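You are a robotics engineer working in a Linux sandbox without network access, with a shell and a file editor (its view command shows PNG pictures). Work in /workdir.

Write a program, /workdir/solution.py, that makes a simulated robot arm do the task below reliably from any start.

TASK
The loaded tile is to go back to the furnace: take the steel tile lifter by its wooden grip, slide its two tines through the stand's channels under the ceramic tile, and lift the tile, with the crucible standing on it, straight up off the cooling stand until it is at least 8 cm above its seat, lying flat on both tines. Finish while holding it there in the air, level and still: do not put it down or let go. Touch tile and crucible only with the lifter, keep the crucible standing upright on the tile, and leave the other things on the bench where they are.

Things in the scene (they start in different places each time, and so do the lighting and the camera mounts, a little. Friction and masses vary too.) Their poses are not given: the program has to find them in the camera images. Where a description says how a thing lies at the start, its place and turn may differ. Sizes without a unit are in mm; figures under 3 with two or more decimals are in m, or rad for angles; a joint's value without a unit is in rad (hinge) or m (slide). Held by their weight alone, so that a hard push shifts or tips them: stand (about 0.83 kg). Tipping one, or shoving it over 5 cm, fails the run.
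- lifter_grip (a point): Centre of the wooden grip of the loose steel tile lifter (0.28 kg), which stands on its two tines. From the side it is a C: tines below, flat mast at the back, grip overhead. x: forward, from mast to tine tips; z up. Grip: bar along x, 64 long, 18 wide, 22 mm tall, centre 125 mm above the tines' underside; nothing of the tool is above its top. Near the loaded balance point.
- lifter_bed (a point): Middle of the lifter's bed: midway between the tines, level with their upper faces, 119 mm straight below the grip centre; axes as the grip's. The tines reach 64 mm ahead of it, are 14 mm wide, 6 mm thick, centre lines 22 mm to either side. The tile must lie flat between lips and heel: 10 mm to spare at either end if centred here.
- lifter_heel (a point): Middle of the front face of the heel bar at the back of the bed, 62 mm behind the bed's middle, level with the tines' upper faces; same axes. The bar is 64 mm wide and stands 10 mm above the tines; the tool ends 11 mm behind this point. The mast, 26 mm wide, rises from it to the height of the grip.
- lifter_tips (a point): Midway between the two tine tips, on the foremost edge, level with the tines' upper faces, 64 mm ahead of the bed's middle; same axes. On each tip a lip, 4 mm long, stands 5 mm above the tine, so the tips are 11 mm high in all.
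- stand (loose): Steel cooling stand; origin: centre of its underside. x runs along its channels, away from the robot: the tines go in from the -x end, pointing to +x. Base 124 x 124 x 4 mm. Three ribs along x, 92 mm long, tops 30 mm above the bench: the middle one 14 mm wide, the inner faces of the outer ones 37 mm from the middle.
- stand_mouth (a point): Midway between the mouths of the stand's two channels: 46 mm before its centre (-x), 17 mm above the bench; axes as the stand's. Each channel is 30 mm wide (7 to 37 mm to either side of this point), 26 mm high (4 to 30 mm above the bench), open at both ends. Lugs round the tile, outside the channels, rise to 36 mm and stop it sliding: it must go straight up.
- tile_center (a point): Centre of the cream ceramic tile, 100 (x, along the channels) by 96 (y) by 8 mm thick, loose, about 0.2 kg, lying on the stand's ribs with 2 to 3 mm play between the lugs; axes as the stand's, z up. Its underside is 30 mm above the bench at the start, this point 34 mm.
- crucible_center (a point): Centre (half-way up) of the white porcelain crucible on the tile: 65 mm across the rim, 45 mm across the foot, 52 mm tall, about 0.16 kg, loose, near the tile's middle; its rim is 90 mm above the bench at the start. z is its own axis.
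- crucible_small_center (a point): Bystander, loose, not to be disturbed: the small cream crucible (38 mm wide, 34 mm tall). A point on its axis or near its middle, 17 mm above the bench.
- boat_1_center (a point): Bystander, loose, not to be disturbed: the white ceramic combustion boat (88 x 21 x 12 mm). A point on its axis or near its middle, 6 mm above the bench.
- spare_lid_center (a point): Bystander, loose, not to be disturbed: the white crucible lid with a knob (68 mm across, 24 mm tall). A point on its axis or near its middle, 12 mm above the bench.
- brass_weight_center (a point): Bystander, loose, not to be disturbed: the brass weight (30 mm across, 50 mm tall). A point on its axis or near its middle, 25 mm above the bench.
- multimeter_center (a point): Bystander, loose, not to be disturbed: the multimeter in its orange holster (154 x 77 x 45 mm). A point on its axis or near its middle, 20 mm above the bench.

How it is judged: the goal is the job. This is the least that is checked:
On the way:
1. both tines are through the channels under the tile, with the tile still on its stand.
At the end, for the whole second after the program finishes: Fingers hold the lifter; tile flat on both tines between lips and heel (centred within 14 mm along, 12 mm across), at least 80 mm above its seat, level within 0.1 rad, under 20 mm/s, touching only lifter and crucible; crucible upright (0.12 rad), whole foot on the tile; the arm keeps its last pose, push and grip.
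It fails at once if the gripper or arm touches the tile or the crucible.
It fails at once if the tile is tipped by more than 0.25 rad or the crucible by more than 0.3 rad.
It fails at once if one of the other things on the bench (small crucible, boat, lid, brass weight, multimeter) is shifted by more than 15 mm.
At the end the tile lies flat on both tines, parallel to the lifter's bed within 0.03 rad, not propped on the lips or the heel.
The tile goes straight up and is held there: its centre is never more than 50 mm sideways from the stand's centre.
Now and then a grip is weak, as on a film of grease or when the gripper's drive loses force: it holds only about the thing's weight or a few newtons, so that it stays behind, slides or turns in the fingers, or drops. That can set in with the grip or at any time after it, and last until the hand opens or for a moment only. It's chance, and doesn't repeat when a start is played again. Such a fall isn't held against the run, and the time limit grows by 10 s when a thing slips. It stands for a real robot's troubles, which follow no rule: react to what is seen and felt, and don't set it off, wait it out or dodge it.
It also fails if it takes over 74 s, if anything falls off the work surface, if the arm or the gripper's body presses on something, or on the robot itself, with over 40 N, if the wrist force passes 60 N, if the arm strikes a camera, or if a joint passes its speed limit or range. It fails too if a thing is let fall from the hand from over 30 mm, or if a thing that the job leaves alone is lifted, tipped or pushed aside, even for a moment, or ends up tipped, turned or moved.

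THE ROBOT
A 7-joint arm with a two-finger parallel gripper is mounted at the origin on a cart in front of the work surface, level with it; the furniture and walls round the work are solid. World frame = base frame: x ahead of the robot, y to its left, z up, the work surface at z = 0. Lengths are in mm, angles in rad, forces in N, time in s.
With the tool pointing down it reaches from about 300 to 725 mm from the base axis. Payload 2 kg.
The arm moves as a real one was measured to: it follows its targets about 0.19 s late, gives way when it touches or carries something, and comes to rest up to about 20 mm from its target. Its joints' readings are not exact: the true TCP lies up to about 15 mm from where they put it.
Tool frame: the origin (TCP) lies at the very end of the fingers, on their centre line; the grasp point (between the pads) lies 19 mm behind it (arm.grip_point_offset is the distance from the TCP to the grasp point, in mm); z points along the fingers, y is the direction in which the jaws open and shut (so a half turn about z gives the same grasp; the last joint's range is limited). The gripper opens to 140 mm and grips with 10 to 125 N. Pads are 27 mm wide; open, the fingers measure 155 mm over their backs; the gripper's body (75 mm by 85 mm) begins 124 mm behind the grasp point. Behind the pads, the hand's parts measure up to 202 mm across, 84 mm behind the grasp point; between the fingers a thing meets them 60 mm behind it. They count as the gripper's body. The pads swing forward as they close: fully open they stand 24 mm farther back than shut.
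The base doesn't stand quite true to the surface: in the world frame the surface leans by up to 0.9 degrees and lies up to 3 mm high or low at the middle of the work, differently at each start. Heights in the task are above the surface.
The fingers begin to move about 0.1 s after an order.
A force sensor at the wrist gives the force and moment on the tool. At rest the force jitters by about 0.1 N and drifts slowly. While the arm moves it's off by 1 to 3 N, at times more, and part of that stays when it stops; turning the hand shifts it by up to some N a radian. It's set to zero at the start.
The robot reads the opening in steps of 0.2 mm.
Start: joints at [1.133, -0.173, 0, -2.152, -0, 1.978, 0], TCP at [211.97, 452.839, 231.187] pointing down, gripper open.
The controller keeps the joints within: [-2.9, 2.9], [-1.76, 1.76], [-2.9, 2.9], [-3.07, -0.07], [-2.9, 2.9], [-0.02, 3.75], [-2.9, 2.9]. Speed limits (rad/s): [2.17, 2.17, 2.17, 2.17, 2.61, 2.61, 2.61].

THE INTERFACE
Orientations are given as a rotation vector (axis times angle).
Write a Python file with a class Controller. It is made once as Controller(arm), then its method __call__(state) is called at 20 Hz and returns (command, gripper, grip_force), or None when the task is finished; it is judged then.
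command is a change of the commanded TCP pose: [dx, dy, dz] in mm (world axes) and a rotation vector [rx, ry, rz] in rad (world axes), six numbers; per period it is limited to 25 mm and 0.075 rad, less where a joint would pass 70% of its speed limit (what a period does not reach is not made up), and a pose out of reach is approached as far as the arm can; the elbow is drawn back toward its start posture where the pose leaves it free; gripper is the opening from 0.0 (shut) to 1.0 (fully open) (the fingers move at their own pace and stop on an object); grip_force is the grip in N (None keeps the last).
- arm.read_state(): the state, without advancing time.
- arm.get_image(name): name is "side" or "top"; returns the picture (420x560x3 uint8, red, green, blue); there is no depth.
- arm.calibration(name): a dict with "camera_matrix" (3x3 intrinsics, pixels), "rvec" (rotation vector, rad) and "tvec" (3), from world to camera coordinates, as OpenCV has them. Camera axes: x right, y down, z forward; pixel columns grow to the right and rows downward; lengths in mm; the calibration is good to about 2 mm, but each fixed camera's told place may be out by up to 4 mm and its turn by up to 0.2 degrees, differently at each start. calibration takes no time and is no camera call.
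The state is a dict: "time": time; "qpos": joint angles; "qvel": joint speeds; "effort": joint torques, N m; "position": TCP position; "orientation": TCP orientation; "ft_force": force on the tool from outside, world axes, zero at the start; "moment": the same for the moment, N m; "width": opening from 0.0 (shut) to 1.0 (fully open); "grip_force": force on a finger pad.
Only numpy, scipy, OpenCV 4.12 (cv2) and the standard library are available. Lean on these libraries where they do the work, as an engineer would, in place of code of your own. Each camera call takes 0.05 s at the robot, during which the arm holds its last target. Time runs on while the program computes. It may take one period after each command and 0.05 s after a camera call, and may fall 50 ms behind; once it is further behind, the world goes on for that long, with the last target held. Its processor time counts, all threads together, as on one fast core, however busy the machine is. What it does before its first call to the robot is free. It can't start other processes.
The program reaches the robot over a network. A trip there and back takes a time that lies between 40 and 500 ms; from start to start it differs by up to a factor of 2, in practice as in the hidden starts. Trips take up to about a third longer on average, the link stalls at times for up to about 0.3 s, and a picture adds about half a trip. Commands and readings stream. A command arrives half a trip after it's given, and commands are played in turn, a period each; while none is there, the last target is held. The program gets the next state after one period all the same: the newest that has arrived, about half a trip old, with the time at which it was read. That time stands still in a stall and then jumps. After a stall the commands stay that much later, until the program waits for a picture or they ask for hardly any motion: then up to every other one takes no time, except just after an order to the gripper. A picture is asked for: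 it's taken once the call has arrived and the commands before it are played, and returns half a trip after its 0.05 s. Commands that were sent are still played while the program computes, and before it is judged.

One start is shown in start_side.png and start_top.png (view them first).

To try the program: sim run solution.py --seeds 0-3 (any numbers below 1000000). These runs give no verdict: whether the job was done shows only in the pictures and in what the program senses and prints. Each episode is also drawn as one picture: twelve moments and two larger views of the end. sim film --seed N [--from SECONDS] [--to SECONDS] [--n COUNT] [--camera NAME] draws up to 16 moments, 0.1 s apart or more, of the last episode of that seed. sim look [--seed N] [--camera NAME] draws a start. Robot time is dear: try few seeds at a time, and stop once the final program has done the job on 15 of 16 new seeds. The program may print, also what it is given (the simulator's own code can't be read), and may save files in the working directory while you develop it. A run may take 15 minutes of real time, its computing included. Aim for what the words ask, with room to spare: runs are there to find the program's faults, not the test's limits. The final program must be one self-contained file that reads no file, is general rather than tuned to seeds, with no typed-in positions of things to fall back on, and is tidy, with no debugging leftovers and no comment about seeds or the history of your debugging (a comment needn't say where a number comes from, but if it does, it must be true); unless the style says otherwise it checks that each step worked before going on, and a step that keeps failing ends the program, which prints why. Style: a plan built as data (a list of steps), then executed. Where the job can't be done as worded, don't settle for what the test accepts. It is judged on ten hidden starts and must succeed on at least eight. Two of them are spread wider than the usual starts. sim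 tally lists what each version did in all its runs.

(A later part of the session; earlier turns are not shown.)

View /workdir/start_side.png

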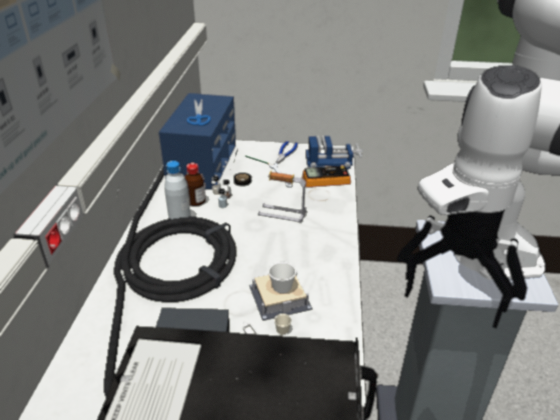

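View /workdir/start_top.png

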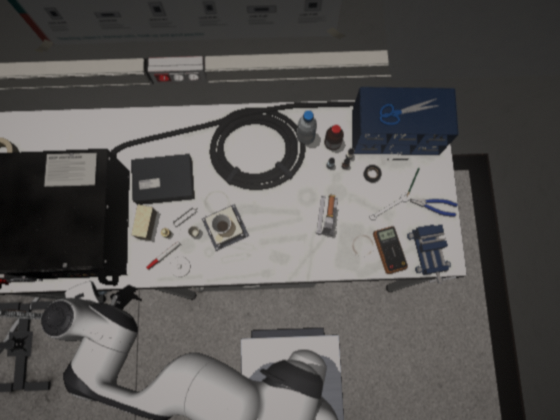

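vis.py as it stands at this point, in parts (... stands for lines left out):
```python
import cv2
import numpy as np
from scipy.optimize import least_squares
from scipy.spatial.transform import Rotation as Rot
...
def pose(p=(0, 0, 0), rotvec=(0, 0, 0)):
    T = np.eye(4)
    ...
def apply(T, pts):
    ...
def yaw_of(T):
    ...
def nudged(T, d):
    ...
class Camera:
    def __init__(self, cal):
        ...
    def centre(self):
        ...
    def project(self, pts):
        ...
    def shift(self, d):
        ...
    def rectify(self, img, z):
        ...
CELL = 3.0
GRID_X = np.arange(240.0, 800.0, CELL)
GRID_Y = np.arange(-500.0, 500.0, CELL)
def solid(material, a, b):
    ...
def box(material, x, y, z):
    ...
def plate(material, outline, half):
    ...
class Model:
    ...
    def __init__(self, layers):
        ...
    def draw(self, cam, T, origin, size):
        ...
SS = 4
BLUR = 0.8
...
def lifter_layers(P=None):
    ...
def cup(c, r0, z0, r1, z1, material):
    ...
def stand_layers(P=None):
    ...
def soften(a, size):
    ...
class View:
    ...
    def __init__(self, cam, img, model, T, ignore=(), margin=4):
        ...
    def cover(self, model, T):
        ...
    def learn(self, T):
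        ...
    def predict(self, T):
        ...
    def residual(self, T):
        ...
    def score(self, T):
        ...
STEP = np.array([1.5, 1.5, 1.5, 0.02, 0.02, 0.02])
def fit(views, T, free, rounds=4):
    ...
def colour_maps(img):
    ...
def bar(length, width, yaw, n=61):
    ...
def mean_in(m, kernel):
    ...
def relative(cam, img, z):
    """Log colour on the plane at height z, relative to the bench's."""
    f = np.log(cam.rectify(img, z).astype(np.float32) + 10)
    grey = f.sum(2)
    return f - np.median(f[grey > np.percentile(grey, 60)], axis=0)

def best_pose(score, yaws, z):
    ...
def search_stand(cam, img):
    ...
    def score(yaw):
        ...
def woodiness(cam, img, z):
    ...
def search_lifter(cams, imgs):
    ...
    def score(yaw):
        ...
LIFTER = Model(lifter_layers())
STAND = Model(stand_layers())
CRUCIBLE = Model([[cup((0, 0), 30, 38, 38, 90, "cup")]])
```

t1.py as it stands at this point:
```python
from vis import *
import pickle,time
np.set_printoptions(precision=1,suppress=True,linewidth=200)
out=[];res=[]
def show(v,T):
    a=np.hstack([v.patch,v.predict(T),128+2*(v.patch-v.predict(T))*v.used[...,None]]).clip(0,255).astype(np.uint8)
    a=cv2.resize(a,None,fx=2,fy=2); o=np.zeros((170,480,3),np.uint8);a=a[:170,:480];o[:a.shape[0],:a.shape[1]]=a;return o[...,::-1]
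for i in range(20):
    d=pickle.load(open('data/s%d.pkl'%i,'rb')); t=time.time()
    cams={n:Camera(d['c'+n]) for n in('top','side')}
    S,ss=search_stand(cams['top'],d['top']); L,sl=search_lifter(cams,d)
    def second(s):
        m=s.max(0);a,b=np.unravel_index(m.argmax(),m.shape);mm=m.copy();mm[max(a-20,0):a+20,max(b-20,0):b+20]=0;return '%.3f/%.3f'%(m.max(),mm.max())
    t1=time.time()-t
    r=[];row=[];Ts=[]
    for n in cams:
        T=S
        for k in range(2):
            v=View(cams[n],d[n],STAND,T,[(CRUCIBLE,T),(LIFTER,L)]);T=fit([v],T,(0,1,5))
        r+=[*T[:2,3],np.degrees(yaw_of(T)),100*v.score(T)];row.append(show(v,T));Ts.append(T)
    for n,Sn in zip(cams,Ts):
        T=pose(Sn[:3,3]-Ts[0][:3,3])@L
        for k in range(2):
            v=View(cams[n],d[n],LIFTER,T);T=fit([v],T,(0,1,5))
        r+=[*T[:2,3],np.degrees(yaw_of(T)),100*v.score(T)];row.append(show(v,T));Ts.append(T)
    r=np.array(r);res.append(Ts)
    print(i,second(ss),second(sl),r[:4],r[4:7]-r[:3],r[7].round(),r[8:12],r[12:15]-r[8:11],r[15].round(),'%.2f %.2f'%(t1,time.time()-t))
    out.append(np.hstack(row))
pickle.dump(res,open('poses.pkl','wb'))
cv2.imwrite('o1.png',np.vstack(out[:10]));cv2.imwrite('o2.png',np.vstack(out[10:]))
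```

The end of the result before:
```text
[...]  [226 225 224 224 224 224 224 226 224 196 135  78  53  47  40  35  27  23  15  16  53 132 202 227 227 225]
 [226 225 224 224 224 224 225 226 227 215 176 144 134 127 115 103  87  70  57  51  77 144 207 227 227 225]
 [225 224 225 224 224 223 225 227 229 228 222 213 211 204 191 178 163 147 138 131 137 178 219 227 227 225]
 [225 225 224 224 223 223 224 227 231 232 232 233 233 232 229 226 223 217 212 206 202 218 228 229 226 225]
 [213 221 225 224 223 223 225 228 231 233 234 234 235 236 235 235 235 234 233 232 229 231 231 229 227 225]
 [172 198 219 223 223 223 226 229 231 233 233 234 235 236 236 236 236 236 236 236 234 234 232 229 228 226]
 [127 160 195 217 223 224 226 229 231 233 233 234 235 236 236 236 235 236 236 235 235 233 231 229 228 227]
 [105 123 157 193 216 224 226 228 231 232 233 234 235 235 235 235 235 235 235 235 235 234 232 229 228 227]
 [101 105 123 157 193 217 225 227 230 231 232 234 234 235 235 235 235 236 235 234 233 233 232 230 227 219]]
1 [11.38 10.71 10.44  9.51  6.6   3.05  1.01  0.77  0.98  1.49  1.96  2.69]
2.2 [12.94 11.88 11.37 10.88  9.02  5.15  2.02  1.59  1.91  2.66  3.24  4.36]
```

```bash
cd /workdir; cat > solution.py <<'E'
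"""Lift the loaded tile off its cooling stand with the tile lifter.

Stand and lifter are found by fitting rendered models to both pictures. Once the
arm is over the bench it blocks the top camera, so fingers and lifter are then
followed in the side picture alone; touching the bench supplies the height that
one camera cannot tell. The job itself is the list PLAN at the end of the file.

Frames (x forward, z up): the stand's origin is the centre of its underside, the
lifter's the middle of its bed, the hand's the TCP. Units: mm, rad, N, s.
"""
from collections import deque, namedtuple

import cv2
import numpy as np

cv2.setNumThreads(1)

# ------------------------------------------------------------------ geometry

GRIP_HEIGHT = 119.0      # grip centre above the lifter's bed
TINE = 6.0               # tine thickness
TIPS = 64.0              # tine tips ahead of the bed's middle
SEAT = 30.0              # tile's underside above the bench
MOUTH = -46.0            # channel mouths, along the stand's x
JAW_SPAN = 140.0


def pose(position=(0, 0, 0), rotvec=(0, 0, 0)):
    T = np.eye(4)
    T[:3, :3] = cv2.Rodrigues(np.array(rotvec, float))[0]
    T[:3, 3] = position
    return T


def level(position, yaw):
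    return pose(position, (0, 0, yaw))


def up(height):
    return pose((0, 0, height))


def transform(T, points):
    return np.asarray(points, float) @ T[:3, :3].T + T[:3, 3]


def yaw_of(T):
    return np.arctan2(T[1, 0], T[0, 0])


def tilt_of(T):
    return np.arccos(min(T[2, 2], 1.0))


def moved(T, change):
    """T shifted by change[:3] and turned about its origin by change[3:], in world axes."""
    out = pose(rotvec=change[3:6]) @ T
    out[:3, 3] = T[:3, 3] + change[:3]
    return out


def difference(A, B):
    """The change that takes B to A."""
    turn = cv2.Rodrigues(A[:3, :3] @ B[:3, :3].T)[0].ravel()
    return np.r_[A[:3, 3] - B[:3, 3], turn]


def relative(frame, T):
    return np.linalg.inv(frame) @ T


# -------------------------------------------------------------------- models

OVERSAMPLE = 4
INSET = 0.6              # polygon filling fattens shapes; boxes are drawn this much smaller
LENS_BLUR = 0.85         # px


def prism(material, a, b):
    """The convex solid between two matching polygons."""
    a, b = np.array(a, float), np.array(b, float)
    sides = [np.array([a[i - 1], a[i], b[i], b[i - 1]]) for i in range(len(a))]
    return material, [a, b] + sides


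def box(material, *spans):
    x, y, z = [(min(s) + INSET, max(s) - INSET) for s in spans]
    ring = [(x[0], y[0]), (x[1], y[0]), (x[1], y[1]), (x[0], y[1])]
    return prism(material, [(*p, z[0]) for p in ring], [(*p, z[1]) for p in ring])


class Shape:
    """Convex solids, painted layer by layer and far to near within a layer.

    Faces of one material that look the same way share a shade number."""

    shades = {}

    def __init__(self, *layers):
        corners, self.faces, rows = [], [], []
        for depth, layer in enumerate(layers):
            for material, faces in layer:
                centre = np.vstack(faces[:2]).mean(0)
                for face in faces:
                    normal = np.cross(face[1] - face[0], face[2] - face[1])
                    normal *= np.sign(normal @ (face[0] - centre)) / np.linalg.norm(normal)
                    key = (material, *np.round(1.2 * normal).astype(int))
                    shade = self.shades.setdefault(key, len(self.shades) + 1)
                    self.faces.append((slice(len(corners), len(corners) + len(face)), shade))
                    corners.extend(face)
                    rows.append((normal, face[0], centre, depth))
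        self.corners = np.array(corners)
        self.normals, self.anchors, self.centres, self.depths = map(np.array, zip(*rows))

    def paint(self, canvas, camera, T, origin):
        eye = transform(np.linalg.inv(T), camera.centre)
        uv = (camera.project(transform(T, self.corners)) - origin + 0.5) * OVERSAMPLE - 0.5
        uv = np.round(uv * 16).astype(np.int32)
        facing = np.einsum("ij,ij->i", self.normals, eye - self.anchors) > 0
        order = np.lexsort((-np.linalg.norm(self.centres - eye, axis=1), self.depths))
        for i in order[facing[order]]:
            span, shade = self.faces[i]
            cv2.fillConvexPoly(canvas, uv[span], shade, cv2.LINE_8, 4)


def circle(radius, z):
    return [(radius * np.cos(a), radius * np.sin(a), z) for a in np.arange(12) * np.pi / 6]


SIGNS = (-1, 1)
QUADRANTS = [(a, b) for a in SIGNS for b in SIGNS]
GRIP_SECTION = [(-9, -6.5), (-4.5, -11), (4.5, -11), (9, -6.5), (9, 6.5), (4.5, 11), (-4.5, 11), (-9, 6.5)]
BEND_SECTION = [(-68, 107.5), (-65.5, 106.5), (-54, 118), (-55, 120.5)]

TINES = Shape(
    [box("steel", (-63, TIPS), (15 * s, 29 * s), (-TINE, 0)) for s in SIGNS],
    [box("steel", (60, TIPS), (15 * s, 29 * s), (-1, 5)) for s in SIGNS])
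HANDLE = Shape(
    [box("steel", (-73, -62), (-32, 32), (-TINE, 10))],
    [box("steel", (-69, -65), (-13, 13), (9, 108))],
    [prism("steel", *[[(x, 12.5 * s, z) for x, z in BEND_SECTION] for s in SIGNS])],
    [box("neck", (-56, -34), (-13, 13), (117, 121)),
     prism("wood", *[[(32 * s, y, GRIP_HEIGHT + z) for y, z in GRIP_SECTION] for s in SIGNS])]
    + [box("brass", (31.5 * s, 35.5 * s), (-9.5, 9.5), (107.5, 130.5)) for s in SIGNS])
TILE_BOX = box("tile", (-50, 50), (-48, 48), (SEAT, SEAT + 8))
TILE = Shape([TILE_BOX])
STAND = Shape(
    [box("base", (-62, 62), (-62, 62), (0, 4))],
    [box("bolt", (50.5 * a, 58.5 * a), (50.5 * b, 58.5 * b), (3, 7)) for a, b in QUADRANTS],
    [box("rib", (MOUTH, -MOUTH), y, (3, SEAT + 1)) for y in ((-50, -37), (-7, 7), (37, 50))],
    [TILE_BOX]
    + [box("lug", (-10, 10), (51 * s, 54.5 * s), (3, 36.5)) for s in SIGNS]
    + [box("lug", (53 * a, 56.5 * a), (37.5 * b, 47 * b), (3, 36.5)) for a, b in QUADRANTS])
FINGER = Shape([box("finger", (-13.5, 13.5), (-3.75, 3.75), (0, 66))])

# Rough hulls of things that only hide others; their pixels take no part in a fit.
CRUCIBLE_HULL = Shape([prism("hull", circle(30, 38), circle(39, 92))])
STAND_HULL = Shape([box("hull", (-54, 54), (-54, 54), (4, 38))])
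KNUCKLE_HULL = Shape([box("hull", (-20, 20), (-12, 26), (52, 110))])


def lifter_parts(T):
    return [(TINES, T), (HANDLE, T)]


def finger_poses(hand, opening):
    """Poses of the right (far from the side camera) and left finger, y pointing outward."""
    swing_back = 100 * (1 - np.sqrt(1 - (opening / 200 - 0.05) ** 2))
    left = pose((0, opening / 2 + 3.75, swing_back))
    return hand @ level((0, 0, 0), np.pi) @ left, hand @ left


# -------------------------------------------------------------------- vision

class Camera:
    def __init__(self, calibration):
        self.K = np.array(calibration["camera_matrix"], float)
        self.T = pose(np.ravel(calibration["tvec"]), np.ravel(calibration["rvec"]))
        self.centre = np.linalg.inv(self.T)[:3, 3]

    def project(self, points):
        h = transform(self.T, points) @ self.K.T
        return h[..., :2] / h[..., 2:]

    def shift(self, by):
        self.T = self.T @ pose(-by)
        self.centre = self.centre + by


def blur(a, sigma):
    return cv2.GaussianBlur(a, (0, 0), sigma)


def edge_field(picture):
    """Edge directions as doubled-angle vectors, evened out so that faint edges count too."""
    gx, gy = (cv2.Sobel(picture, cv2.CV_32F, *d, scale=1 / 8) for d in ((1, 0), (0, 1)))
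    xx, yy, xy = (gx * gx).mean(2), (gy * gy).mean(2), (gx * gy).mean(2)
    return np.dstack([xx - yy, 2 * xy]) / (0.5 * (xx + yy + blur(xx + yy, 1.5)) + 4)[..., None]


class View:
    """The part of a picture round a scene: a back-to-front list of (shape, pose)."""

    REACH = 7            # px searched to each side
    PLAIN = {"steel": 110, "neck": 110, "wood": 60, "brass": 60, "finger": 0, "tile": 200}

    def __init__(self, camera, picture, scene, hidden_by=()):
        self.camera = camera
        uv = np.vstack([camera.project(transform(T, shape.corners)) for shape, T in scene])
        limit, margin = np.array(picture.shape[1::-1]), 2 * self.REACH
        lo = np.clip(uv.min(0).astype(int) - margin, 0, limit - 3 * margin)
        hi = np.clip(uv.max(0).astype(int) + margin, lo + 3 * margin, limit)
        self.origin, self.size = lo, tuple((hi - lo).tolist())
        self.patch = picture[lo[1]:hi[1], lo[0]:hi[0]].astype(np.float32)
        self.hide(hidden_by)

    def hide(self, scene):
        self.visible = self.soften(self.labels(scene) > 0) < 0.05

    def labels(self, scene):
        canvas = np.zeros((self.size[1] * OVERSAMPLE, self.size[0] * OVERSAMPLE), np.uint8)
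        for shape, T in scene:
            shape.paint(canvas, self.camera, T, self.origin)
        return canvas

    def soften(self, fine):
        fine = fine.astype(np.uint8) * 255 if fine.dtype == bool else fine
        coarse = cv2.resize(fine, self.size, interpolation=cv2.INTER_AREA)
        return blur(coarse.astype(np.float32) / 255, LENS_BLUR)

    def match(self, scene, reach=REACH):
        """How well the scene's edges agree with the picture's, for each shift in pixels."""
        greys = np.full(256, 255, np.uint8)
        for key, shade in Shape.shades.items():
            greys[shade] = self.PLAIN.get(key[0], 80)
        drawn = self.soften(cv2.LUT(self.labels(scene), greys))
        gx, gy = (cv2.Sobel(drawn, cv2.CV_32F, *d) * self.visible for d in ((1, 0), (0, 1)))
        template = np.dstack([gx * gx - gy * gy, 2 * gx * gy]) / (np.hypot(gx, gy)[..., None] + 0.3)
        field = cv2.copyMakeBorder(edge_field(self.patch), *[reach] * 4, cv2.BORDER_CONSTANT)
        return cv2.matchTemplate(field, template, cv2.TM_CCORR) / (np.linalg.norm(template, axis=2).sum() + 1e-6)

    def agreement(self, scene):
        return float(self.match(scene, 0)[0, 0])

    def learn(self, scene):
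        """Estimate background, face colours, and a weight that discounts shadows and clutter."""
        labels = self.labels(scene)
        shades = np.flatnonzero(np.bincount(labels.ravel(), minlength=2)[1:]) + 1
        shares = np.dstack([self.soften(labels == s) for s in shades])
        cover = shares.sum(2, keepdims=True)
        clear = ((cover < 0.04) & self.visible[..., None]).astype(np.float32)
        spread = lambda a: blur(a, 1.3) + 1e-3 * blur(a, 5.0)
        self.background = spread(self.patch * clear) / (spread(clear)[..., None] + 1e-9)
        self.used = (blur(cover, 1.0) > 0.02) & self.visible
        A = shares[self.used]
        b = (self.patch - (1 - cover) * self.background)[self.used]
        self.weight = np.ones((len(A), 1), np.float32)
        misfit, norm = np.zeros(self.used.shape, np.float32), blur(self.used.astype(np.float32), 1.2)
        for _ in range(3):
            Aw, bw = A * self.weight, b * self.weight
            colours = np.linalg.solve(Aw.T @ Aw + 1e-4 * np.eye(len(shades)), Aw.T @ bw + 1e-4 * 110)
            colours = colours.clip(0, 255)
            misfit[self.used] = ((A @ colours - b) ** 2).mean(1)
            self.weight = (blur(misfit, 1.2)[self.used] / norm[self.used] + 4.0 ** 2)[:, None] ** -0.5
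        self.palette = np.zeros((256, 1, 4), np.uint8)
        self.palette[1:] = (110, 110, 110, 255)
        self.palette[shades, 0, :3] = colours.round()

    def predict(self, scene):
        drawn = self.soften(cv2.LUT(cv2.merge([self.labels(scene)] * 4), self.palette))
        return 255 * drawn[..., :3] + (1 - drawn[..., 3:]) * self.background

    def residual(self, scene):
        # Scaled down, because neighbouring pixels and the colour channels err together.
        return 0.1 * ((self.predict(scene) - self.patch)[self.used] * self.weight).ravel()


def fit(views, scene_of, start, mean, covariance, steps):
    """Reweighted Gauss-Newton fit of scene parameters to the views, under a Gaussian prior."""
    prior = np.linalg.inv(covariance)
    x, probes = np.array(start, float), np.diag(steps)
    residual = lambda p: np.concatenate([v.residual(scene_of(p)) for v in views])
    for _ in range(8):
        for view in views:
            view.learn(scene_of(x))
        J = np.array([(residual(x + d) - residual(x - d)) / (2 * d.sum()) for d in probes]).T
        information = J.T @ J + prior
        change = -np.linalg.solve(information, J.T @ residual(x) + prior @ (x - mean))
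        x += 1.3 * change
        if np.abs(change / steps).max() < 0.1:
            break
    return x, np.linalg.inv(information)


def fit_pose(views, parts_of, T, sigmas):
    """Refine a pose; sigmas bound its change (as in `moved`), 0 holding that freedom fixed."""
    free = np.flatnonzero(sigmas)
    axes, zero = np.eye(6)[free], np.zeros(len(free))
    x, _ = fit(views, lambda p: parts_of(moved(T, p @ axes)), zero, zero,
               np.diag(np.square(sigmas)[free]), np.repeat([1.0, 0.012], 3)[free])
    return moved(T, x @ axes)


def best_shift(view, scene, point, covariance):
    """Score and world shift of the scene's best edge match, for a shift expected within covariance."""
    project = view.camera.project
    J = (project(point + np.eye(3)) - project(point)).T
    inverse = np.linalg.inv(J @ covariance @ J.T + 0.25 * np.eye(2))
    offsets = np.arange(-view.REACH, view.REACH + 1)
    pixels = np.dstack(np.meshgrid(offsets, offsets))
    scores = view.match(scene) - 0.006 * np.einsum("...i,ij,...j", pixels, inverse, pixels)
    best = np.unravel_index(scores.argmax(), scores.shape)
    return scores[best], covariance @ J.T @ inverse @ pixels[best]


# Whole-bench search, on maps that cover the arm's reach.
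CELL = 3.0
MAP_X, MAP_Y = np.meshgrid(np.arange(240, 800, CELL), np.arange(-520, 520, CELL), indexing="ij")


def colour_map(camera, picture, z):
    """Log colour on the plane at height z, relative to the bench's."""
    uv = camera.project(np.dstack([MAP_X, MAP_Y, np.full_like(MAP_X, z)])).astype(np.float32)
    flat = cv2.remap(picture, uv, None, cv2.INTER_LINEAR, borderMode=cv2.BORDER_REPLICATE)
    colour = np.log(flat.astype(np.float32) + 10)
    grey = colour.sum(2)
    return colour - np.median(colour[grey >= np.percentile(grey, 70)], axis=0)


def mean_over(values, yaw, outer, inner=(-9, -9)):
    """Mean of a map over a turned rectangle (less an inner one) about each cell."""
    half = int(np.hypot(*outer) / 2 / CELL) + 1
    u, v = np.mgrid[-half:half + 1, -half:half + 1] * CELL
    along, across = abs(u * np.cos(yaw) + v * np.sin(yaw)), abs(v * np.cos(yaw) - u * np.sin(yaw))
    inside = lambda size: (np.clip((size[0] / 2 - along) / CELL + 0.5, 0, 1)
                           * np.clip((size[1] / 2 - across) / CELL + 0.5, 0, 1))
    kernel = inside(outer) - inside(inner)
    return cv2.filter2D(values, -1, kernel / kernel.sum(), borderType=cv2.BORDER_REPLICATE)


def best_on_map(score, max_yaw, z):
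    yaws = np.arange(-max_yaw, max_yaw, 0.1)
    scores = np.array([score(yaw) for yaw in yaws])
    k, *cell = np.unravel_index(scores.argmax(), scores.shape)
    return level((MAP_X[tuple(cell)], MAP_Y[tuple(cell)], z), yaws[k])


def search_stand(cameras, pictures):
    """A cream square in a dark frame; of its four turns, the one pointing away from the robot."""
    tops = [colour_map(cameras[n], pictures[n], SEAT + 8) for n in cameras]
    cream = sum(np.clip(c[..., 0] - c[..., 2], 0, 0.2) * (c[..., 1] > -0.7) for c in tops)
    dark = np.clip(-colour_map(cameras["top"], pictures["top"], 10).mean(2), 0, 0.6)

    def score(yaw):
        frame = mean_over(dark, yaw, (124, 124), (104, 104)) - mean_over(dark, yaw, (150, 150), (130, 130))
        return mean_over(cream, yaw, (96, 92), (60, 60)) * np.maximum(frame, 0) ** 2
    return best_on_map(score, np.pi / 4, 0)


def search_lifter(cameras, pictures):
    """An orange bar that both cameras see at the grip's height."""
    def wood(name):
        r, g, b = cv2.split(colour_map(cameras[name], pictures[name], GRIP_HEIGHT + 9))
        return np.clip(np.minimum(2 * (r - g), 2.5 * (g - b)) - 0.15, 0, 0.5) * (r > -1.3)
    top, side = wood("top"), cv2.dilate(wood("side"), np.ones((5, 7), np.uint8))

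    def score(yaw):
        bar = mean_over(top, yaw, (66, 18)) - mean_over(top, yaw, (96, 44), (76, 26))
        return np.maximum(bar, 0) * mean_over(side, yaw, (66, 18))
    return best_on_map(score, np.pi / 2, TINE)


def stand_parts(T):
    return [(STAND, T)]


def stand_hulls(T):
    return [(STAND_HULL, T), (CRUCIBLE_HULL, T)]


def locate_stand(cameras, pictures, stand, lifter):
    """Refine the stand's pose, shifting the side camera until it agrees with the top one."""
    views, seen = [], []
    for name in ("top", "side"):
        view = View(cameras[name], pictures[name], stand_parts(stand))
        T = stand
        for _ in range(2):
            view.hide([(CRUCIBLE_HULL, T), (HANDLE, pose(T[:3, 3] - stand[:3, 3]) @ lifter)])
            T = pose(best_shift(view, stand_parts(T), T[:3, 3], np.diag([64.0, 100, 0]))[1]) @ T
            T = fit_pose([view], stand_parts, T, (10, 10, 0, 0, 0, 0.2))
        views.append(view)
        seen.append(T)
    cameras["side"].shift(seen[0][:3, 3] - seen[1][:3, 3])
    stand = level(seen[0][:3, 3], np.mean([yaw_of(T) for T in seen]))
    return stand, min(v.agreement(stand_parts(stand)) for v in views)


def tines_under_tile(stand, lifter):
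    x, y, _ = relative(stand, lifter)[:3, 3]
    return MOUTH - 8 < x + TIPS < 100 and abs(y) < 30


def locate_lifter(cameras, pictures, stand, lifter):
    """Refine the pose of the lifter standing free, on the bench or in the stand."""
    views = [View(cameras[n], pictures[n], lifter_parts(lifter)) for n in ("top", "side")]
    parts_of = lifter_parts
    if tines_under_tile(stand, lifter):
        parts_of = lambda T: [(HANDLE, T)]
    elif stand[1, 3] > lifter[1, 3]:
        views[1].hide(stand_hulls(stand))
    lifter = fit_pose(views[:1], parts_of, lifter, (10, 10, 0, 0, 0, 0.2))
    lifter = up(best_shift(views[1], parts_of(lifter), lifter[:3, 3], np.diag([0, 0, 25.0]))[1][2]) @ lifter
    lifter = fit_pose(views, parts_of, lifter, (10, 10, 6, 0.02, 0.04, 0.2))
    return lifter, min(v.agreement(parts_of(lifter)) for v in views)


class HandEstimate:
    """Kalman estimate of where the hand truly is and how the lifter lies in it.

    x = [offset of the hand from its reading: x, y, z, yaw;
         grip centre in the hand: x, z; pitch of the lifter in the hand]"""

    STEPS = np.array([1, 1, 1, 0.012, 1, 1, 0.012])
    GRASP = slice(4, 7)

    def __init__(self, pad_centre):
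        self.x = np.array([0, 0, 0, 0, 0, pad_centre, 0], float)
        self.P = np.diag(np.square([7, 6, 6, 0.012, 5, 5, 0.02]))
        self.place = None

    def hand(self, reading, x=None):
        x = self.x if x is None else x
        return moved(reading, np.r_[x[:3], 0, 0, x[3]])

    def lifter(self, reading, x=None):
        x = self.x if x is None else x
        return self.hand(reading, x) @ pose((x[4], 0, x[5]), (0, x[6], 0)) @ up(-GRIP_HEIGHT)

    def reading_for_hand(self, hand):
        return moved(hand, -np.r_[self.x[:3], 0, 0, self.x[3]])

    def reading_for_lifter(self, lifter):
        return self.reading_for_hand(lifter @ up(GRIP_HEIGHT) @ np.linalg.inv(
            pose((self.x[4], 0, self.x[5]), (0, self.x[6], 0))))

    def arrive(self, reading):
        """The joints' errors, and with them the offset, change from place to place."""
        way = 0 if self.place is None else np.linalg.norm(reading[:3, 3] - self.place)
        self.P[:4, :4] += np.diag(np.square([0.3 + 0.012 * way] * 3 + [1e-5 * way]))
        self.place = reading[:3, 3]

    def measure(self, miss, sigmas):
        """Update with the knowledge that miss(x) is zero to within sigmas."""
        H = np.array([(miss(self.x + d) - miss(self.x)) / d.sum() for d in np.diag(self.STEPS / 10)]).T
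        gain = self.P @ H.T @ np.linalg.inv(H @ self.P @ H.T + np.diag(np.square(sigmas)))
        self.x = self.x - gain @ miss(self.x)
        self.P = self.P - gain @ H @ self.P

    def grasped(self, reading, lifter):
        """The fingers have just closed on the lifter standing at this pose."""
        self.arrive(reading)
        self.P[self.GRASP, :] = self.P[:, self.GRASP] = 0
        self.P[self.GRASP, self.GRASP] = np.diag(np.square([30, 30, 0.2]))

        def miss(x):
            off = relative(lifter, self.lifter(reading, x))
            return np.r_[off[0, 3], off[2, 3], off[0, 2]]
        self.measure(miss, (2, 1.5, 0.02))

    def touched(self, reading):
        """The tines are resting on the bench."""
        self.arrive(reading)
        ends = [(TIPS, 0, -TINE), (-73, 0, -TINE)]
        lowest = ends[transform(self.lifter(reading), ends)[:, 2].argmin()]
        self.measure(lambda x: transform(self.lifter(reading, x), lowest)[2:], (0.8,))

    def look(self, camera, picture, reading, opening, held, hidden_by=()):
        """Update from a side picture; held lists the lifter's shapes in view. Returns the agreement."""
        def scene_of(x):
            far, near = finger_poses(self.hand(reading, x), opening)
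            return [(FINGER, far), *[(s, self.lifter(reading, x)) for s in held], (FINGER, near)]

        def hide(x):
            view.hide([*hidden_by, *[(KNUCKLE_HULL, T) for T in finger_poses(self.hand(reading, x), opening)]])

        self.arrive(reading)
        self.P[self.GRASP, self.GRASP] += np.diag(np.square([1.5, 1.5, 0.02]))
        view = View(camera, picture, scene_of(self.x))
        hide(self.x)
        slips = [(0, 0)]
        if held:
            slips = [(dz, turn) for dz in (-14, -7, 0, 7) for turn in np.arange(-5, 4) * 0.06]
        candidates = []
        for dz, turn in slips:
            x = self.x + (0, 0, 0, 0, 0, dz, turn)
            score, shift = best_shift(view, scene_of(x), reading[:3, 3], self.P[:3, :3])
            x[:3] += shift
            candidates.append((score - 0.003 * abs(dz) - 0.15 * abs(turn), x))
        start = max(candidates, key=lambda c: c[0])[1]
        self.P[self.GRASP, self.GRASP] += np.diag(np.square(start - self.x)[self.GRASP])
        hide(start)
        self.x, self.P = fit([view], scene_of, start, self.x, self.P, self.STEPS)
        return view.agreement(scene_of(self.x))


# -------------------------------------------------------------------- motion

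PERIOD = 0.05
FLIP = pose(rotvec=(np.pi, 0, 0))   # between the tool's axes and the hand frame's


class Robot:
    """Follows a reference pose of the hand, integrating away friction and sag.

    The motion methods are generators that yield once per control period."""

    def __init__(self, arm):
        self.arm = arm
        self.sense(arm.read_state())
        self.forces = deque([np.zeros(3)] * 8, maxlen=8)
        self.reference = self.target = self.reading
        self.past = deque([self.reference] * 30, maxlen=30)
        self.bias = np.zeros(6)
        self.trip = 0.5              # network round trip, timed by the pictures
        self.steering = True
        self.jaws = JAW_SPAN
        self.last_time = None

    def sense(self, state):
        self.time = state["time"]
        self.reading = pose(state["position"], state["orientation"]) @ FLIP
        self.opening = state["width"] * JAW_SPAN
        self.joint_speed = np.abs(state["qvel"]).max()

    def update(self, state):
        self.sense(state)
        self.fresh, self.last_time = state["time"] != self.last_time, state["time"]
        if self.fresh:
            self.forces.append(np.array(state["ft_force"], float))

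    @property
    def lag(self):
        """Periods from setting a reference to reading the arm's response."""
        return int(round((0.25 + self.trip) / PERIOD))

    def force(self, samples=3):
        return np.mean(list(self.forces)[-samples:], axis=0)

    def error(self):
        return difference(self.past[-self.lag], self.reading)

    def command(self):
        if self.steering and self.fresh:
            pace = np.abs(difference(self.past[-self.lag + 3], self.past[-self.lag - 3])) / (6 * PERIOD)
            trust = 1 / (1 + (pace / np.repeat([50, 0.15], 3)) ** 2)
            limit = np.repeat([25, 0.08], 3)
            self.bias = np.clip(self.bias + 0.75 / self.lag * trust * self.error(), -limit, limit)
        self.past.append(self.reference)
        target = moved(self.reference, self.bias)
        change, self.target = difference(target, self.target), target
        return change

    def picture(self, name):
        before = self.arm.read_state()["time"]
        picture = self.arm.get_image(name)
        self.sense(self.arm.read_state())
        self.trip = float(np.clip((self.time - before - PERIOD) / 1.5, 0.04, self.trip))
        return picture

    def stay(self):
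        """Take the present pose as the reference, leaving the commanded target as it is."""
        self.reference = self.reading
        self.past.extend([self.reference] * self.past.maxlen)
        self.bias = difference(self.target, self.reference)

    def wait(self, seconds):
        for _ in range(round(seconds / PERIOD)):
            yield

    def move(self, *goals, speed):
        """Move through the goals along straight lines, starting and ending gently."""
        poses = [self.reference, *goals]
        legs = [difference(b, a) for a, b in zip(poses, poses[1:])]
        lengths = [max(np.linalg.norm(d[:3]), 350 * np.linalg.norm(d[3:]), 1e-6) for d in legs]
        marks = np.r_[0, np.cumsum(lengths)]
        ramp = np.minimum.accumulate
        count = int(marks[-1] / speed / PERIOD) + 1
        progress = np.cumsum(np.convolve(np.ones(count), np.hanning(11)))
        for u in np.interp(progress / progress[-1] * marks[-1], marks, np.arange(len(marks))):
            leg = min(int(u), len(legs) - 1)
            self.reference = moved(poses[leg], (u - leg) * legs[leg])
            yield

    def settle(self, tolerance, patience=2.0):
        """Wait until the hand is nearly still within tolerance of the reference."""
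        yield from self.wait(self.lag * PERIOD)
        for _ in range(round(patience / PERIOD)):
            if self.miss() < tolerance and self.joint_speed < 0.025:
                return
            yield

    def miss(self):
        """Distance from the reference, a turn counting as the way the tines would go."""
        off = difference(self.reference, self.reading)
        return max(np.linalg.norm(off[:3]), 150 * np.linalg.norm(off[3:]))


# ---------------------------------------------------------------------- task

GRIP_FORCE = 90.0
READY_OPENING = 64.0
HOVER = 80.0             # hand above its grasp pose while the fingers are sighted
CARRY = 72.0             # bed height that clears the loose things on the bench
STANDOFF = -138.0        # bed's x in the stand's frame, with the tips just short of its base
CHANNEL = 17.0           # bed height that centres the tips in the channels
TRIAL_LIFT = 9.0
FULL_LIFT = 105.0
LIFTER_WEIGHT = 2.75
LEAST_LOAD = 2.2         # tile and crucible weigh about 3.5 N
LEAST_AGREEMENT = 0.3


class StepFailed(Exception):
    """A step's check did not pass."""


class GripFailed(StepFailed):
    """The lifter is not, or no longer, held as it should be."""


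def check(condition, why, failure=StepFailed):
    if not condition:
        raise failure(why)


class Task:
    """The steps that the plan is made of. Each is a generator and checks its own result."""

    def __init__(self, arm):
        self.robot = Robot(arm)
        self.cameras = {name: Camera(arm.calibration(name)) for name in ("top", "side")}
        self.pad_centre = float(arm.grip_point_offset)
        self.estimate = HandEstimate(self.pad_centre)
        self.home = self.robot.reading
        self.stand = self.parked = None       # parked: the lifter's pose before it was taken
        self.grasp = None                     # its pose in the hand when last checked
        self.empty_force = self.carry_force = np.zeros(3)

    # Helpers

    def lifter(self):
        return self.estimate.lifter(self.robot.reading)

    def lifter_in_stand(self):
        return relative(self.stand, self.lifter())[:3, 3]

    def inserted(self):
        return tines_under_tile(self.stand, self.lifter())

    def at_stand(self, x, z, y=0.0):
        """The reading that puts the lifter's bed level at this place in the stand's frame."""
        return self.estimate.reading_for_lifter(self.stand @ pose((x, y, z)))

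    def weight(self, samples=8):
        return self.empty_force[2] - self.robot.force(samples)[2]

    def holding(self, motion, least_weight=1.0):
        """Run a motion, watching that the lifter stays in the hand."""
        for _ in motion:
            check(self.robot.opening > 10, "the lifter left the fingers", GripFailed)
            check(self.weight() > least_weight, "the weight went off the hand", GripFailed)
            yield

    def look(self, held=(), hidden_by=()):
        picture = self.robot.picture("side")
        return self.estimate.look(self.cameras["side"], picture, self.robot.reading,
                                  self.robot.opening, held, hidden_by)

    def inspect_grasp(self, held=(TINES, HANDLE), hidden_by=()):
        agreement = self.look(held, hidden_by)
        check(agreement > LEAST_AGREEMENT, "the lifter is not seen in the hand", GripFailed)
        grasp = self.estimate.x[HandEstimate.GRASP].copy()
        along, height, pitch = grasp
        check(abs(along) < 14 and abs(height - self.pad_centre) < 14 and abs(pitch) < 0.08,
              "the lifter sits badly in the fingers", GripFailed)
        if self.grasp is not None:
            check(np.all(np.abs(grasp - self.grasp) < (5, 5, 0.05)), "the lifter moved in the fingers", GripFailed)
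        self.grasp = grasp

    def inspect_in_stand(self, lift=0.0):
        self.inspect_grasp((HANDLE,), stand_hulls(up(lift) @ self.stand))

    def descend_until(self, supported, depth, speed):
        """Lower the hand until supported(); returns whether that happened within depth."""
        robot = self.robot
        floor = robot.reading[2, 3] - depth
        for _ in range(round((depth + 15) / speed / PERIOD)):
            if supported() or robot.reading[2, 3] < floor:
                break
            robot.reference = up(-speed * PERIOD) @ robot.reference
            yield
        found = supported()
        robot.steering = False
        yield from robot.wait(robot.lag * PERIOD)
        robot.stay()
        robot.steering = True
        return found

    # Steps of the job

    def survey(self):
        yield
        pictures = {name: self.robot.picture(name) for name in self.cameras}
        lifter = search_lifter(self.cameras, pictures)
        stand = search_stand(self.cameras, pictures) if self.stand is None else self.stand
        stand, agreement = locate_stand(self.cameras, pictures, stand, lifter)
        check(agreement > LEAST_AGREEMENT, "the stand was not found")
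        self.stand = stand
        self.parked, agreement = locate_lifter(self.cameras, pictures, stand, lifter)
        check(agreement > LEAST_AGREEMENT and tilt_of(self.parked) < 0.3, "the lifter was not found upright")

    def grasp_reading(self, height):
        grip = transform(self.parked, (0, 0, GRIP_HEIGHT))
        return self.estimate.reading_for_hand(level(grip + (0, 0, height - self.pad_centre), yaw_of(self.parked)))

    def reach(self):
        self.robot.jaws = READY_OPENING
        yield from self.robot.move(self.grasp_reading(HOVER), speed=300)
        yield from self.robot.settle(5)
        check(self.robot.miss() < 12, "the arm does not reach the lifter")
        check(self.look() > LEAST_AGREEMENT, "the fingers were not seen")

    def take(self):
        robot = self.robot
        self.empty_force = robot.force(8)
        for _ in robot.move(self.grasp_reading(45), self.grasp_reading(0), speed=90):
            check(self.weight(3) > -4, "the fingers ran onto something")
            yield
        yield from robot.settle(2)
        self.empty_force = robot.force(5)
        robot.steering = False
        for robot.jaws in np.linspace(READY_OPENING, 0, 20):
            yield
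        yield from robot.wait(robot.lag * PERIOD)
        robot.stay()
        robot.steering = True
        check(12 < robot.opening < 22, "the fingers did not close on the grip", GripFailed)
        self.estimate.grasped(robot.reading, self.parked)
        self.grasp = None

    def pick_up(self):
        robot = self.robot
        if self.inserted():
            x, y, _ = self.lifter_in_stand()
            yield from robot.move(self.at_stand(x, CHANNEL, y), speed=20)
            yield from robot.settle(2)
            self.inspect_in_stand()
        else:
            yield from robot.move(up(CARRY - TINE) @ robot.reference, speed=80)
            yield from robot.settle(8)
            self.inspect_grasp()
        check(self.weight() > LIFTER_WEIGHT / 2, "the lifter stayed behind", GripFailed)

    def way_round_stand(self, place):
        """Corners, in the stand's frame, between a place beside the stand and the channel mouths."""
        x, y, _ = place
        if x < STANDOFF + 25:
            return []
        side = np.copysign(100.0, y)
        return [(x, side)] * int(abs(y) < abs(side)) + [(STANDOFF + 12, side)]

    def carry(self):
        if self.inserted():
            return
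        robot = self.robot
        corners = self.way_round_stand(self.lifter_in_stand()) + [(STANDOFF, 0)]
        yield from self.holding(robot.move(*[self.at_stand(x, CARRY, y) for x, y in corners], speed=170))
        yield from self.holding(robot.settle(6))
        self.inspect_grasp()

    def touch_bench(self):
        if self.inserted():
            return
        robot = self.robot
        self.carry_force = robot.force(8)
        pressed = lambda limit: robot.force(2)[2] - self.carry_force[2] > limit
        for _ in self.holding(robot.move(self.at_stand(STANDOFF, TINE + 14), speed=70)):
            check(not pressed(3.5), "the lifter came down on something")
            yield
        found = yield from self.descend_until(lambda: pressed(1.8), 60, 14)
        check(robot.opening > 10, "the lifter left the fingers", GripFailed)
        check(found and abs(self.lifter()[2, 3] - TINE) < 16, "the bench was not felt where it should be", GripFailed)
        self.estimate.touched(robot.reading)
        self.inspect_grasp()

    def line_up(self):
        robot = self.robot
        x = self.lifter_in_stand()[0] if self.inserted() else STANDOFF
        yield from robot.move(self.at_stand(x, CHANNEL), speed=30)
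        yield from robot.settle(2.5)
        _, y, z = self.lifter_in_stand()
        check(abs(y) < 4 and abs(z - CHANNEL) < 4, "the tines do not line up with the channels")
        check(self.weight() > LIFTER_WEIGHT / 2, "the lifter stayed behind", GripFailed)
        self.carry_force = robot.force(4)

    def slide_in(self):
        """Advance along the channels, more slowly at their mouths and when off the line."""
        robot = self.robot
        x = relative(self.stand, self.estimate.lifter(robot.reference))[0, 3]
        for _ in range(round(12 / PERIOD)):
            reached, y, z = self.lifter_in_stand()
            push = (robot.force(4) - self.carry_force) @ self.stand[:3, :3]
            check(np.linalg.norm(push[:2]) < 2.5, "the tines ran into the stand")
            speed = 22 if reached + TIPS < MOUTH + 3 else 42
            speed *= np.interp(np.hypot(y, z - CHANNEL), (2, 5), (1, 0.1))
            x = min(x + speed * PERIOD, 0)
            robot.reference = self.at_stand(x, CHANNEL)
            if x == 0:
                return
            yield
        raise StepFailed("the tines make no headway")

    def insert(self):
        yield from self.holding(self.slide_in(), least_weight=0.5)
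        yield from self.robot.settle(2.5)
        self.inspect_in_stand()
        x, y, _ = self.lifter_in_stand()
        check(abs(x) < 6 and abs(y) < 6, "the bed is not centred under the tile")

    def take_load(self):
        robot = self.robot
        self.carry_force = robot.force(8)
        yield from robot.move(self.at_stand(0, SEAT + TRIAL_LIFT), speed=20)
        yield from robot.settle(3)
        load = self.carry_force[2] - robot.force(6)[2]
        check(load > LEAST_LOAD, "the tile's weight did not come onto the hand", GripFailed)
        check(load < 8, "the lifter caught on the stand", GripFailed)
        self.inspect_in_stand(TRIAL_LIFT)

    def lift(self):
        robot = self.robot
        loaded = LIFTER_WEIGHT + LEAST_LOAD / 2
        yield from self.holding(robot.move(self.at_stand(0, SEAT + FULL_LIFT), speed=60), loaded)
        yield from self.holding(robot.settle(4), loaded)

    def confirm(self):
        robot = self.robot
        robot.steering = False
        yield from self.holding(robot.wait(0.3), LIFTER_WEIGHT + LEAST_LOAD / 2)
        self.inspect_in_stand(FULL_LIFT)
        check(self.lifter_in_stand()[2] > SEAT + 88, "the tile is not high enough")
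        check(tilt_of(self.lifter()) < 0.07, "the tile is not level")
        yield from self.holding(robot.wait(0.3), LIFTER_WEIGHT + LEAST_LOAD / 2)

    # Steps that lead back to a state from which the job can be taken up again

    def back_out(self):
        robot = self.robot
        robot.reference = robot.reading
        height = CHANNEL if self.lifter_in_stand()[0] > STANDOFF + 10 else CARRY
        yield from self.holding(robot.move(self.at_stand(STANDOFF, height), speed=50), -np.inf)
        yield from robot.move(self.at_stand(STANDOFF, CARRY), speed=70)
        yield from self.holding(robot.settle(6))

    def set_down(self):
        """Stand the lifter where it is safe to let go, if it is still in the hand."""
        robot = self.robot
        if robot.opening < 10:
            return
        robot.reference = robot.reading
        yield from self.descend_until(lambda: self.weight(2) < -1.5 or robot.opening < 10, 160, 30)

    def let_go(self):
        robot = self.robot
        robot.steering = False
        for robot.jaws in np.linspace(robot.opening, READY_OPENING, 12):
            yield
        yield from robot.wait(robot.lag * PERIOD)
        robot.stay()
        robot.steering = True
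        check(robot.opening > READY_OPENING - 10, "the hand does not open")

    def clear_view(self):
        robot = self.robot
        yield from robot.move(up(max(self.home[2, 3] - robot.reference[2, 3], 0)) @ robot.reference, speed=200)
        yield from robot.move(self.home, speed=330)
        yield from robot.wait(robot.lag * PERIOD)


# ---------------------------------------------------------------------- plan

# On failure a step's remedy is run, and the plan is taken up again at the step it names.
Step = namedtuple("Step", "action remedy")
Remedy = namedtuple("Remedy", "actions resume_at")

LOOK_AGAIN = Remedy([Task.clear_view], Task.survey)
TAKE_AGAIN = Remedy([Task.set_down, Task.let_go, Task.clear_view], Task.survey)
AIM_AGAIN = Remedy([Task.back_out], Task.carry)
LIFT_AGAIN = Remedy([], Task.lift)

PLAN = [
    Step(Task.survey, LOOK_AGAIN),
    Step(Task.reach, LOOK_AGAIN),
    Step(Task.take, LOOK_AGAIN),
    Step(Task.pick_up, TAKE_AGAIN),
    Step(Task.carry, TAKE_AGAIN),
    Step(Task.touch_bench, AIM_AGAIN),
    Step(Task.line_up, AIM_AGAIN),
    Step(Task.insert, AIM_AGAIN),
    Step(Task.take_load, TAKE_AGAIN),
    Step(Task.lift, TAKE_AGAIN),
    Step(Task.confirm, LIFT_AGAIN),
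]
MAX_FAILURES = 3         # of any one step


class Controller:
    def __init__(self, arm):
        self.task = Task(arm)
        self.run = self.execute(PLAN)

    def execute(self, plan):
        actions = [step.action for step in plan]
        pending, failures = deque(plan), {}
        while pending:
            step = pending.popleft()
            name = step.action.__name__
            try:
                yield from step.action(self.task)
            except StepFailed as why:
                print(f"{self.task.robot.time:.1f} s: {name} failed: {why}")
                failures[name] = failures.get(name, 0) + 1
                if failures[name] >= MAX_FAILURES:
                    print(f"Giving up: {name} keeps failing.")
                    return
                self.task.robot.steering = True
                remedy = TAKE_AGAIN if isinstance(why, GripFailed) else step.remedy
                pending = deque([Step(action, remedy) for action in remedy.actions]
                                + plan[actions.index(remedy.resume_at):])
        print(f"{self.task.robot.time:.1f} s: done, holding the tile above its stand.")

    def __call__(self, state):
        robot = self.task.robot
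        robot.update(state)
        try:
            next(self.run)
        except StopIteration:
            return None
        return robot.command(), robot.jaws / JAW_SPAN, GRIP_FORCE
E
cat > t2.py <<'E'
from solution import *
import solution,pickle,time
np.set_printoptions(precision=2,suppress=True,linewidth=200)
ob=solution.best_on_map
def bm(score,my,z):
    m=np.max([score(y) for y in np.arange(-my,my,.1)],0);a,b=np.unravel_index(m.argmax(),m.shape);mm=m.copy();mm[max(a-20,0):a+20,max(b-20,0):b+20]=0;print('%.2f'%(mm.max()/m.max()),end=' ');return ob(score,my,z)
solution.best_on_map=bm
for i in range(20):
    d=pickle.load(open('data/s%d.pkl'%i,'rb')); 
    cams={n:Camera(d['c'+n]) for n in('top','side')};c0=cams['side'].centre
    S=search_stand(cams,d);L=search_lifter(cams,d);t=time.time()
    S,a=locate_stand(cams,d,S,L);L,b=locate_lifter(cams,d,S,L)
    print(i,S[:2,3],'%.1f'%np.degrees(yaw_of(S)),cams['side'].centre-c0,L[:3,3],'yaw %.1f pitch %.3f roll %.3f'%(np.degrees(yaw_of(L)),-L[2,0],L[2,1]),'agree %.2f %.2f  t %.2f'%(a,b,time.time()-t))
d=pickle.load(open('ex1.pkl','rb'));cams={n:Camera(c) for n,c in d['cal'].items()};p=d['pics'][0][1]
S=search_stand(cams,p);L=search_lifter(cams,p);S,a=locate_stand(cams,p,S,L);L,b=locate_lifter(cams,p,S,L)
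for trial in range(3):
  E=HandEstimate(18.8);E.x[:3]=np.random.randn(3)*7*(trial>0)
  for tag,im,s in d['pics'][1:]:
    R=pose(s['position'],s['orientation'])@FLIP;t=time.time()
    if tag=='down':continue
    if tag=='closed':E.grasped(R,L)
    if tag=='touch':E.touched(R)
    a=E.look(cams['side'],im['side'],R,s['width']*140,() if tag in('high','hover') else (TINES,HANDLE))
    print(tag,E.x*[1,1,1,100,1,1,100],np.sqrt(np.diag(E.P))*[1,1,1,100,1,1,100],'%.2f %.2fs'%(a,time.time()-t),relative(S,E.lifter(R))[:3,3])
E
OMP_NUM_THREADS=1 python3 t2.py
```

```text
0.04 0.03 0 [459.45 194.74] -1.3 [ 5.89 -2.13  0.  ] [565.27  -2.78   2.26] yaw 33.8 pitch -0.005 roll 0.008 agree 0.95 0.74  t 0.44
0.04 0.02 1 [577.69 -67.22] 18.8 [-2.52  8.22  0.  ] [535.89  75.28   3.94] yaw -9.3 pitch 0.014 roll 0.004 agree 0.94 0.83  t 0.42
0.06 0.07 2 [483.14 186.16] -12.2 [-1.29 -5.6   0.  ] [615.65 -75.46  -0.3 ] yaw -16.2 pitch -0.006 roll 0.005 agree 0.93 0.74  t 0.40
0.04 0.02 3 [ 581.9  -171.45] 0.1 [-0.22  0.53  0.  ] [534.47 173.37   4.31] yaw -10.8 pitch -0.017 roll 0.007 agree 0.93 0.63  t 0.22
0.04 0.01 4 [518.84 110.41] -23.0 [-5.28 -0.45  0.  ] [547.3  -42.65   5.87] yaw -19.2 pitch 0.002 roll -0.001 agree 0.93 0.72  t 0.16
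0.05 0.18 5 [467.85 -87.99] -5.1 [-2.87 -0.03  0.  ] [496.82 151.68   7.39] yaw -28.4 pitch -0.011 roll 0.024 agree 0.85 0.77  t 0.31
0.06 0.01 6 [551.72 119.3 ] -4.6 [ 1.95 -0.81  0.  ] [ 578.02 -123.94    5.64] yaw -6.6 pitch 0.002 roll 0.005 agree 0.91 0.46  t 0.31
0.04 0.04 7 [ 548.45 -125.18] -7.3 [2.43 2.85 0.  ] [505.33 176.73   7.16] yaw 19.3 pitch -0.006 roll 0.011 agree 0.90 0.77  t 0.44
0.06 0.01 8 [539.83  85.81] -4.7 [-0.52  7.72  0.  ] [ 549.76 -229.4     8.49] yaw -21.0 pitch -0.010 roll 0.002 agree 0.88 0.63  t 0.25
0.07 0.08 9 [ 542.7  -106.64] 8.0 [ 1.76 -9.5   0.  ] [524.71 176.86   3.81] yaw 26.5 pitch 0.018 roll 0.002 agree 0.91 0.60  t 0.29
0.09 0.00 10 [563.32  95.8 ] -12.9 [ 0.49 -3.39  0.  ] [ 521.16 -128.66    4.28] yaw 28.4 pitch 0.000 roll 0.011 agree 0.92 0.75  t 0.28
0.20 0.04 11 [486.17 187.72] -7.2 [-14.23  -4.69   0.  ] [ 569.26 -142.39    8.72] yaw -3.0 pitch 0.002 roll -0.001 agree 0.85 0.61  t 0.26
0.05 0.01 12 [ 590.76 -148.56] -8.6 [-0.84  4.03  0.  ] [447.92 201.73   2.55] yaw -11.7 pitch -0.018 roll 0.003 agree 0.88 0.67  t 0.24
0.04 0.02 13 [ 540.27 -109.48] -18.3 [ 4.   -0.47  0.  ] [578.11 202.47   7.5 ] yaw -28.2 pitch -0.002 roll 0.003 agree 0.84 0.71  t 0.24
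0.04 0.22 14 [ 492.33 -157.28] 8.7 [-5.89  4.18  0.  ] [515.75 196.88   5.48] yaw 8.0 pitch -0.016 roll 0.001 agree 0.93 0.75  t 0.18
0.08 0.03 15 [518.58 251.53] -9.0 [2.08 0.02 0.  ] [ 441.2  -199.7     0.24] yaw -15.0 pitch -0.011 roll 0.025 agree 0.90 0.69  t 0.29
0.05 0.02 16 [ 609.33 -176.86] 1.0 [-3.83  6.68  0.  ] [521.86  24.56   3.56] yaw 20.4 pitch 0.010 roll 0.011 agree 0.90 0.71  t 0.25
0.04 0.05 17 [483.35  67.89] -5.5 [-2.37 10.43  0.  ] [ 475.54 -113.15    3.61] yaw 5.3 pitch -0.008 roll 0.012 agree 0.95 0.53  t 0.24
0.03 0.05 18 [494.69 -69.67] -17.8 [0.18 3.92 0.  ] [573.41 242.44   6.18] yaw -3.1 pitch -0.012 roll 0.006 agree 0.92 0.74  t 0.31
0.04 0.02 19 [474.05   7.9 ] -0.9 [-3.51  4.12  0.  ] [461.58 252.22   6.15] yaw 13.7 pitch -0.013 roll 0.009 agree 0.94 0.76  t 0.38
0.04 0.02 high [-4.4   2.91 -3.75  1.1   0.   18.8   0.  ] [0.35 1.64 1.05 0.4  5.22 5.22 2.83] 0.87 0.05s [-57.08 341.46 148.93]
hover [-4.58  2.57 -3.51  1.15  0.   18.8   0.  ] [0.42 1.58 1.35 0.39 5.43 5.43 3.46] 0.74 0.04s [-54.03 342.44  61.13]
closed [-5.11  1.74 -2.58  1.23  4.9  21.01 -1.91] [0.26 1.07 1.   0.36 0.42 0.46 0.61] 0.86 0.53s [-47.07 342.17   5.23]
lifted [-5.17  2.66 -2.63  1.36  5.07 21.13 -1.44] [0.42 1.03 0.89 0.33 0.48 0.44 0.51] 0.83 0.41s [-41.66 345.57  53.21]
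over [-3.01  1.3  -3.09  1.37  5.44 21.05 -1.84] [0.64 1.59 1.32 0.43 0.83 0.97 0.53] 0.66 0.37s [-141.97    4.58   58.22]
pre [-3.02  0.94 -2.8   1.37  5.49 19.72 -1.84] [0.61 1.33 1.   0.41 0.78 0.77 0.68] 0.65 0.25s [-137.58    1.88   25.08]
touch [-3.28  4.53  0.22  1.18  5.95 20.27 -1.18] [0.55 1.01 0.69 0.38 0.72 0.6  0.71] 0.74 0.18s [-135.18    4.59    3.75]
ready [-3.32  4.7   0.27  1.13  5.84 20.11 -1.31] [0.48 0.92 0.64 0.36 0.68 0.55 0.7 ] 0.74 0.16s [-135.11    4.71    3.74]
high [-4.16  0.51 -5.22  1.    0.   18.8   0.  ] [0.3  1.49 0.98 0.35 5.22 5.22 2.83] 0.87 0.09s [-56.85 339.06 147.47]
hover [-4.41  0.06 -5.24  1.03  0.   18.8   0.  ] [0.32 1.29 1.19 0.34 5.43 5.43 3.46] 0.75 0.09s [-53.86 339.93  59.4 ]
closed [-4.81 -0.41 -4.41  1.12  4.37 21.19 -2.08] [0.26 1.04 0.98 0.32 0.47 0.45 0.61] 0.86 0.34s [-47.09 340.06   3.6 ]
lifted [-4.75 -0.31 -5.05  1.31  4.45 21.39 -1.77] [0.36 0.88 0.8  0.3  0.46 0.42 0.49] 0.83 0.30s [-41.47 342.62  51.06]
over [-2.97 -0.9  -4.51  1.34  5.32 20.99 -2.03] [0.71 1.73 1.34 0.42 0.87 1.03 0.53] 0.65 0.43s [-141.82    2.38   56.74]
pre [-2.96 -1.19 -4.08  1.36  5.43 19.57 -1.91] [0.63 1.38 1.01 0.4  0.8  0.8  0.67] 0.65 0.33s [-137.51   -0.25   23.67]
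touch [-3.21  3.58 -0.34  1.1   5.89 20.24 -1.13] [0.57 1.   0.7  0.38 0.73 0.6  0.72] 0.74 0.25s [-135.24    3.64    3.17]
ready [-3.25  3.66 -0.36  1.05  5.86 20.2  -1.18] [0.48 0.93 0.65 0.36 0.7  0.57 0.71] 0.74 0.16s [-135.18    3.66    3.21]
high [-3.91 -0.02 -5.52  1.13  0.   18.8   0.  ] [0.38 1.52 1.11 0.35 5.22 5.22 2.83] 0.89 0.12s [-56.6  338.53 147.17]
hover [-4.   -0.08 -5.4   1.18  0.   18.8   0.  ] [0.35 1.57 1.34 0.35 5.43 5.43 3.46] 0.74 0.02s [-53.44 339.79  59.24]
closed [-4.65 -0.31 -4.41  1.24  3.97 21.34 -2.22] [0.41 1.08 0.95 0.33 0.54 0.48 0.62] 0.86 0.29s [-47.16 340.19   3.75]
lifted [-4.6  -0.19 -4.91  1.4   4.04 21.42 -1.94] [0.24 1.02 0.84 0.3  0.39 0.39 0.47] 0.83 0.29s [-41.52 342.78  51.23]
over [-2.86 -1.26 -4.68  1.45  5.09 20.94 -2.14] [0.73 1.7  1.41 0.42 0.87 1.1  0.54] 0.65 0.40s [-141.81    2.03   56.52]
pre [-2.87 -1.84 -4.47  1.48  5.2  19.5  -2.06] [0.62 1.38 1.05 0.4  0.81 0.78 0.68] 0.65 0.30s [-137.47   -0.89   23.21]
touch [-3.18  3.3  -0.48  1.25  5.9  20.28 -1.08] [0.55 1.   0.72 0.38 0.73 0.61 0.72] 0.74 0.19s [-135.24    3.37    3.06]
ready [-3.23  3.5  -0.44  1.21  5.84 20.17 -1.16] [0.47 0.93 0.65 0.36 0.69 0.56 0.72] 0.74 0.19s [-135.2     3.51    3.1 ]
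```

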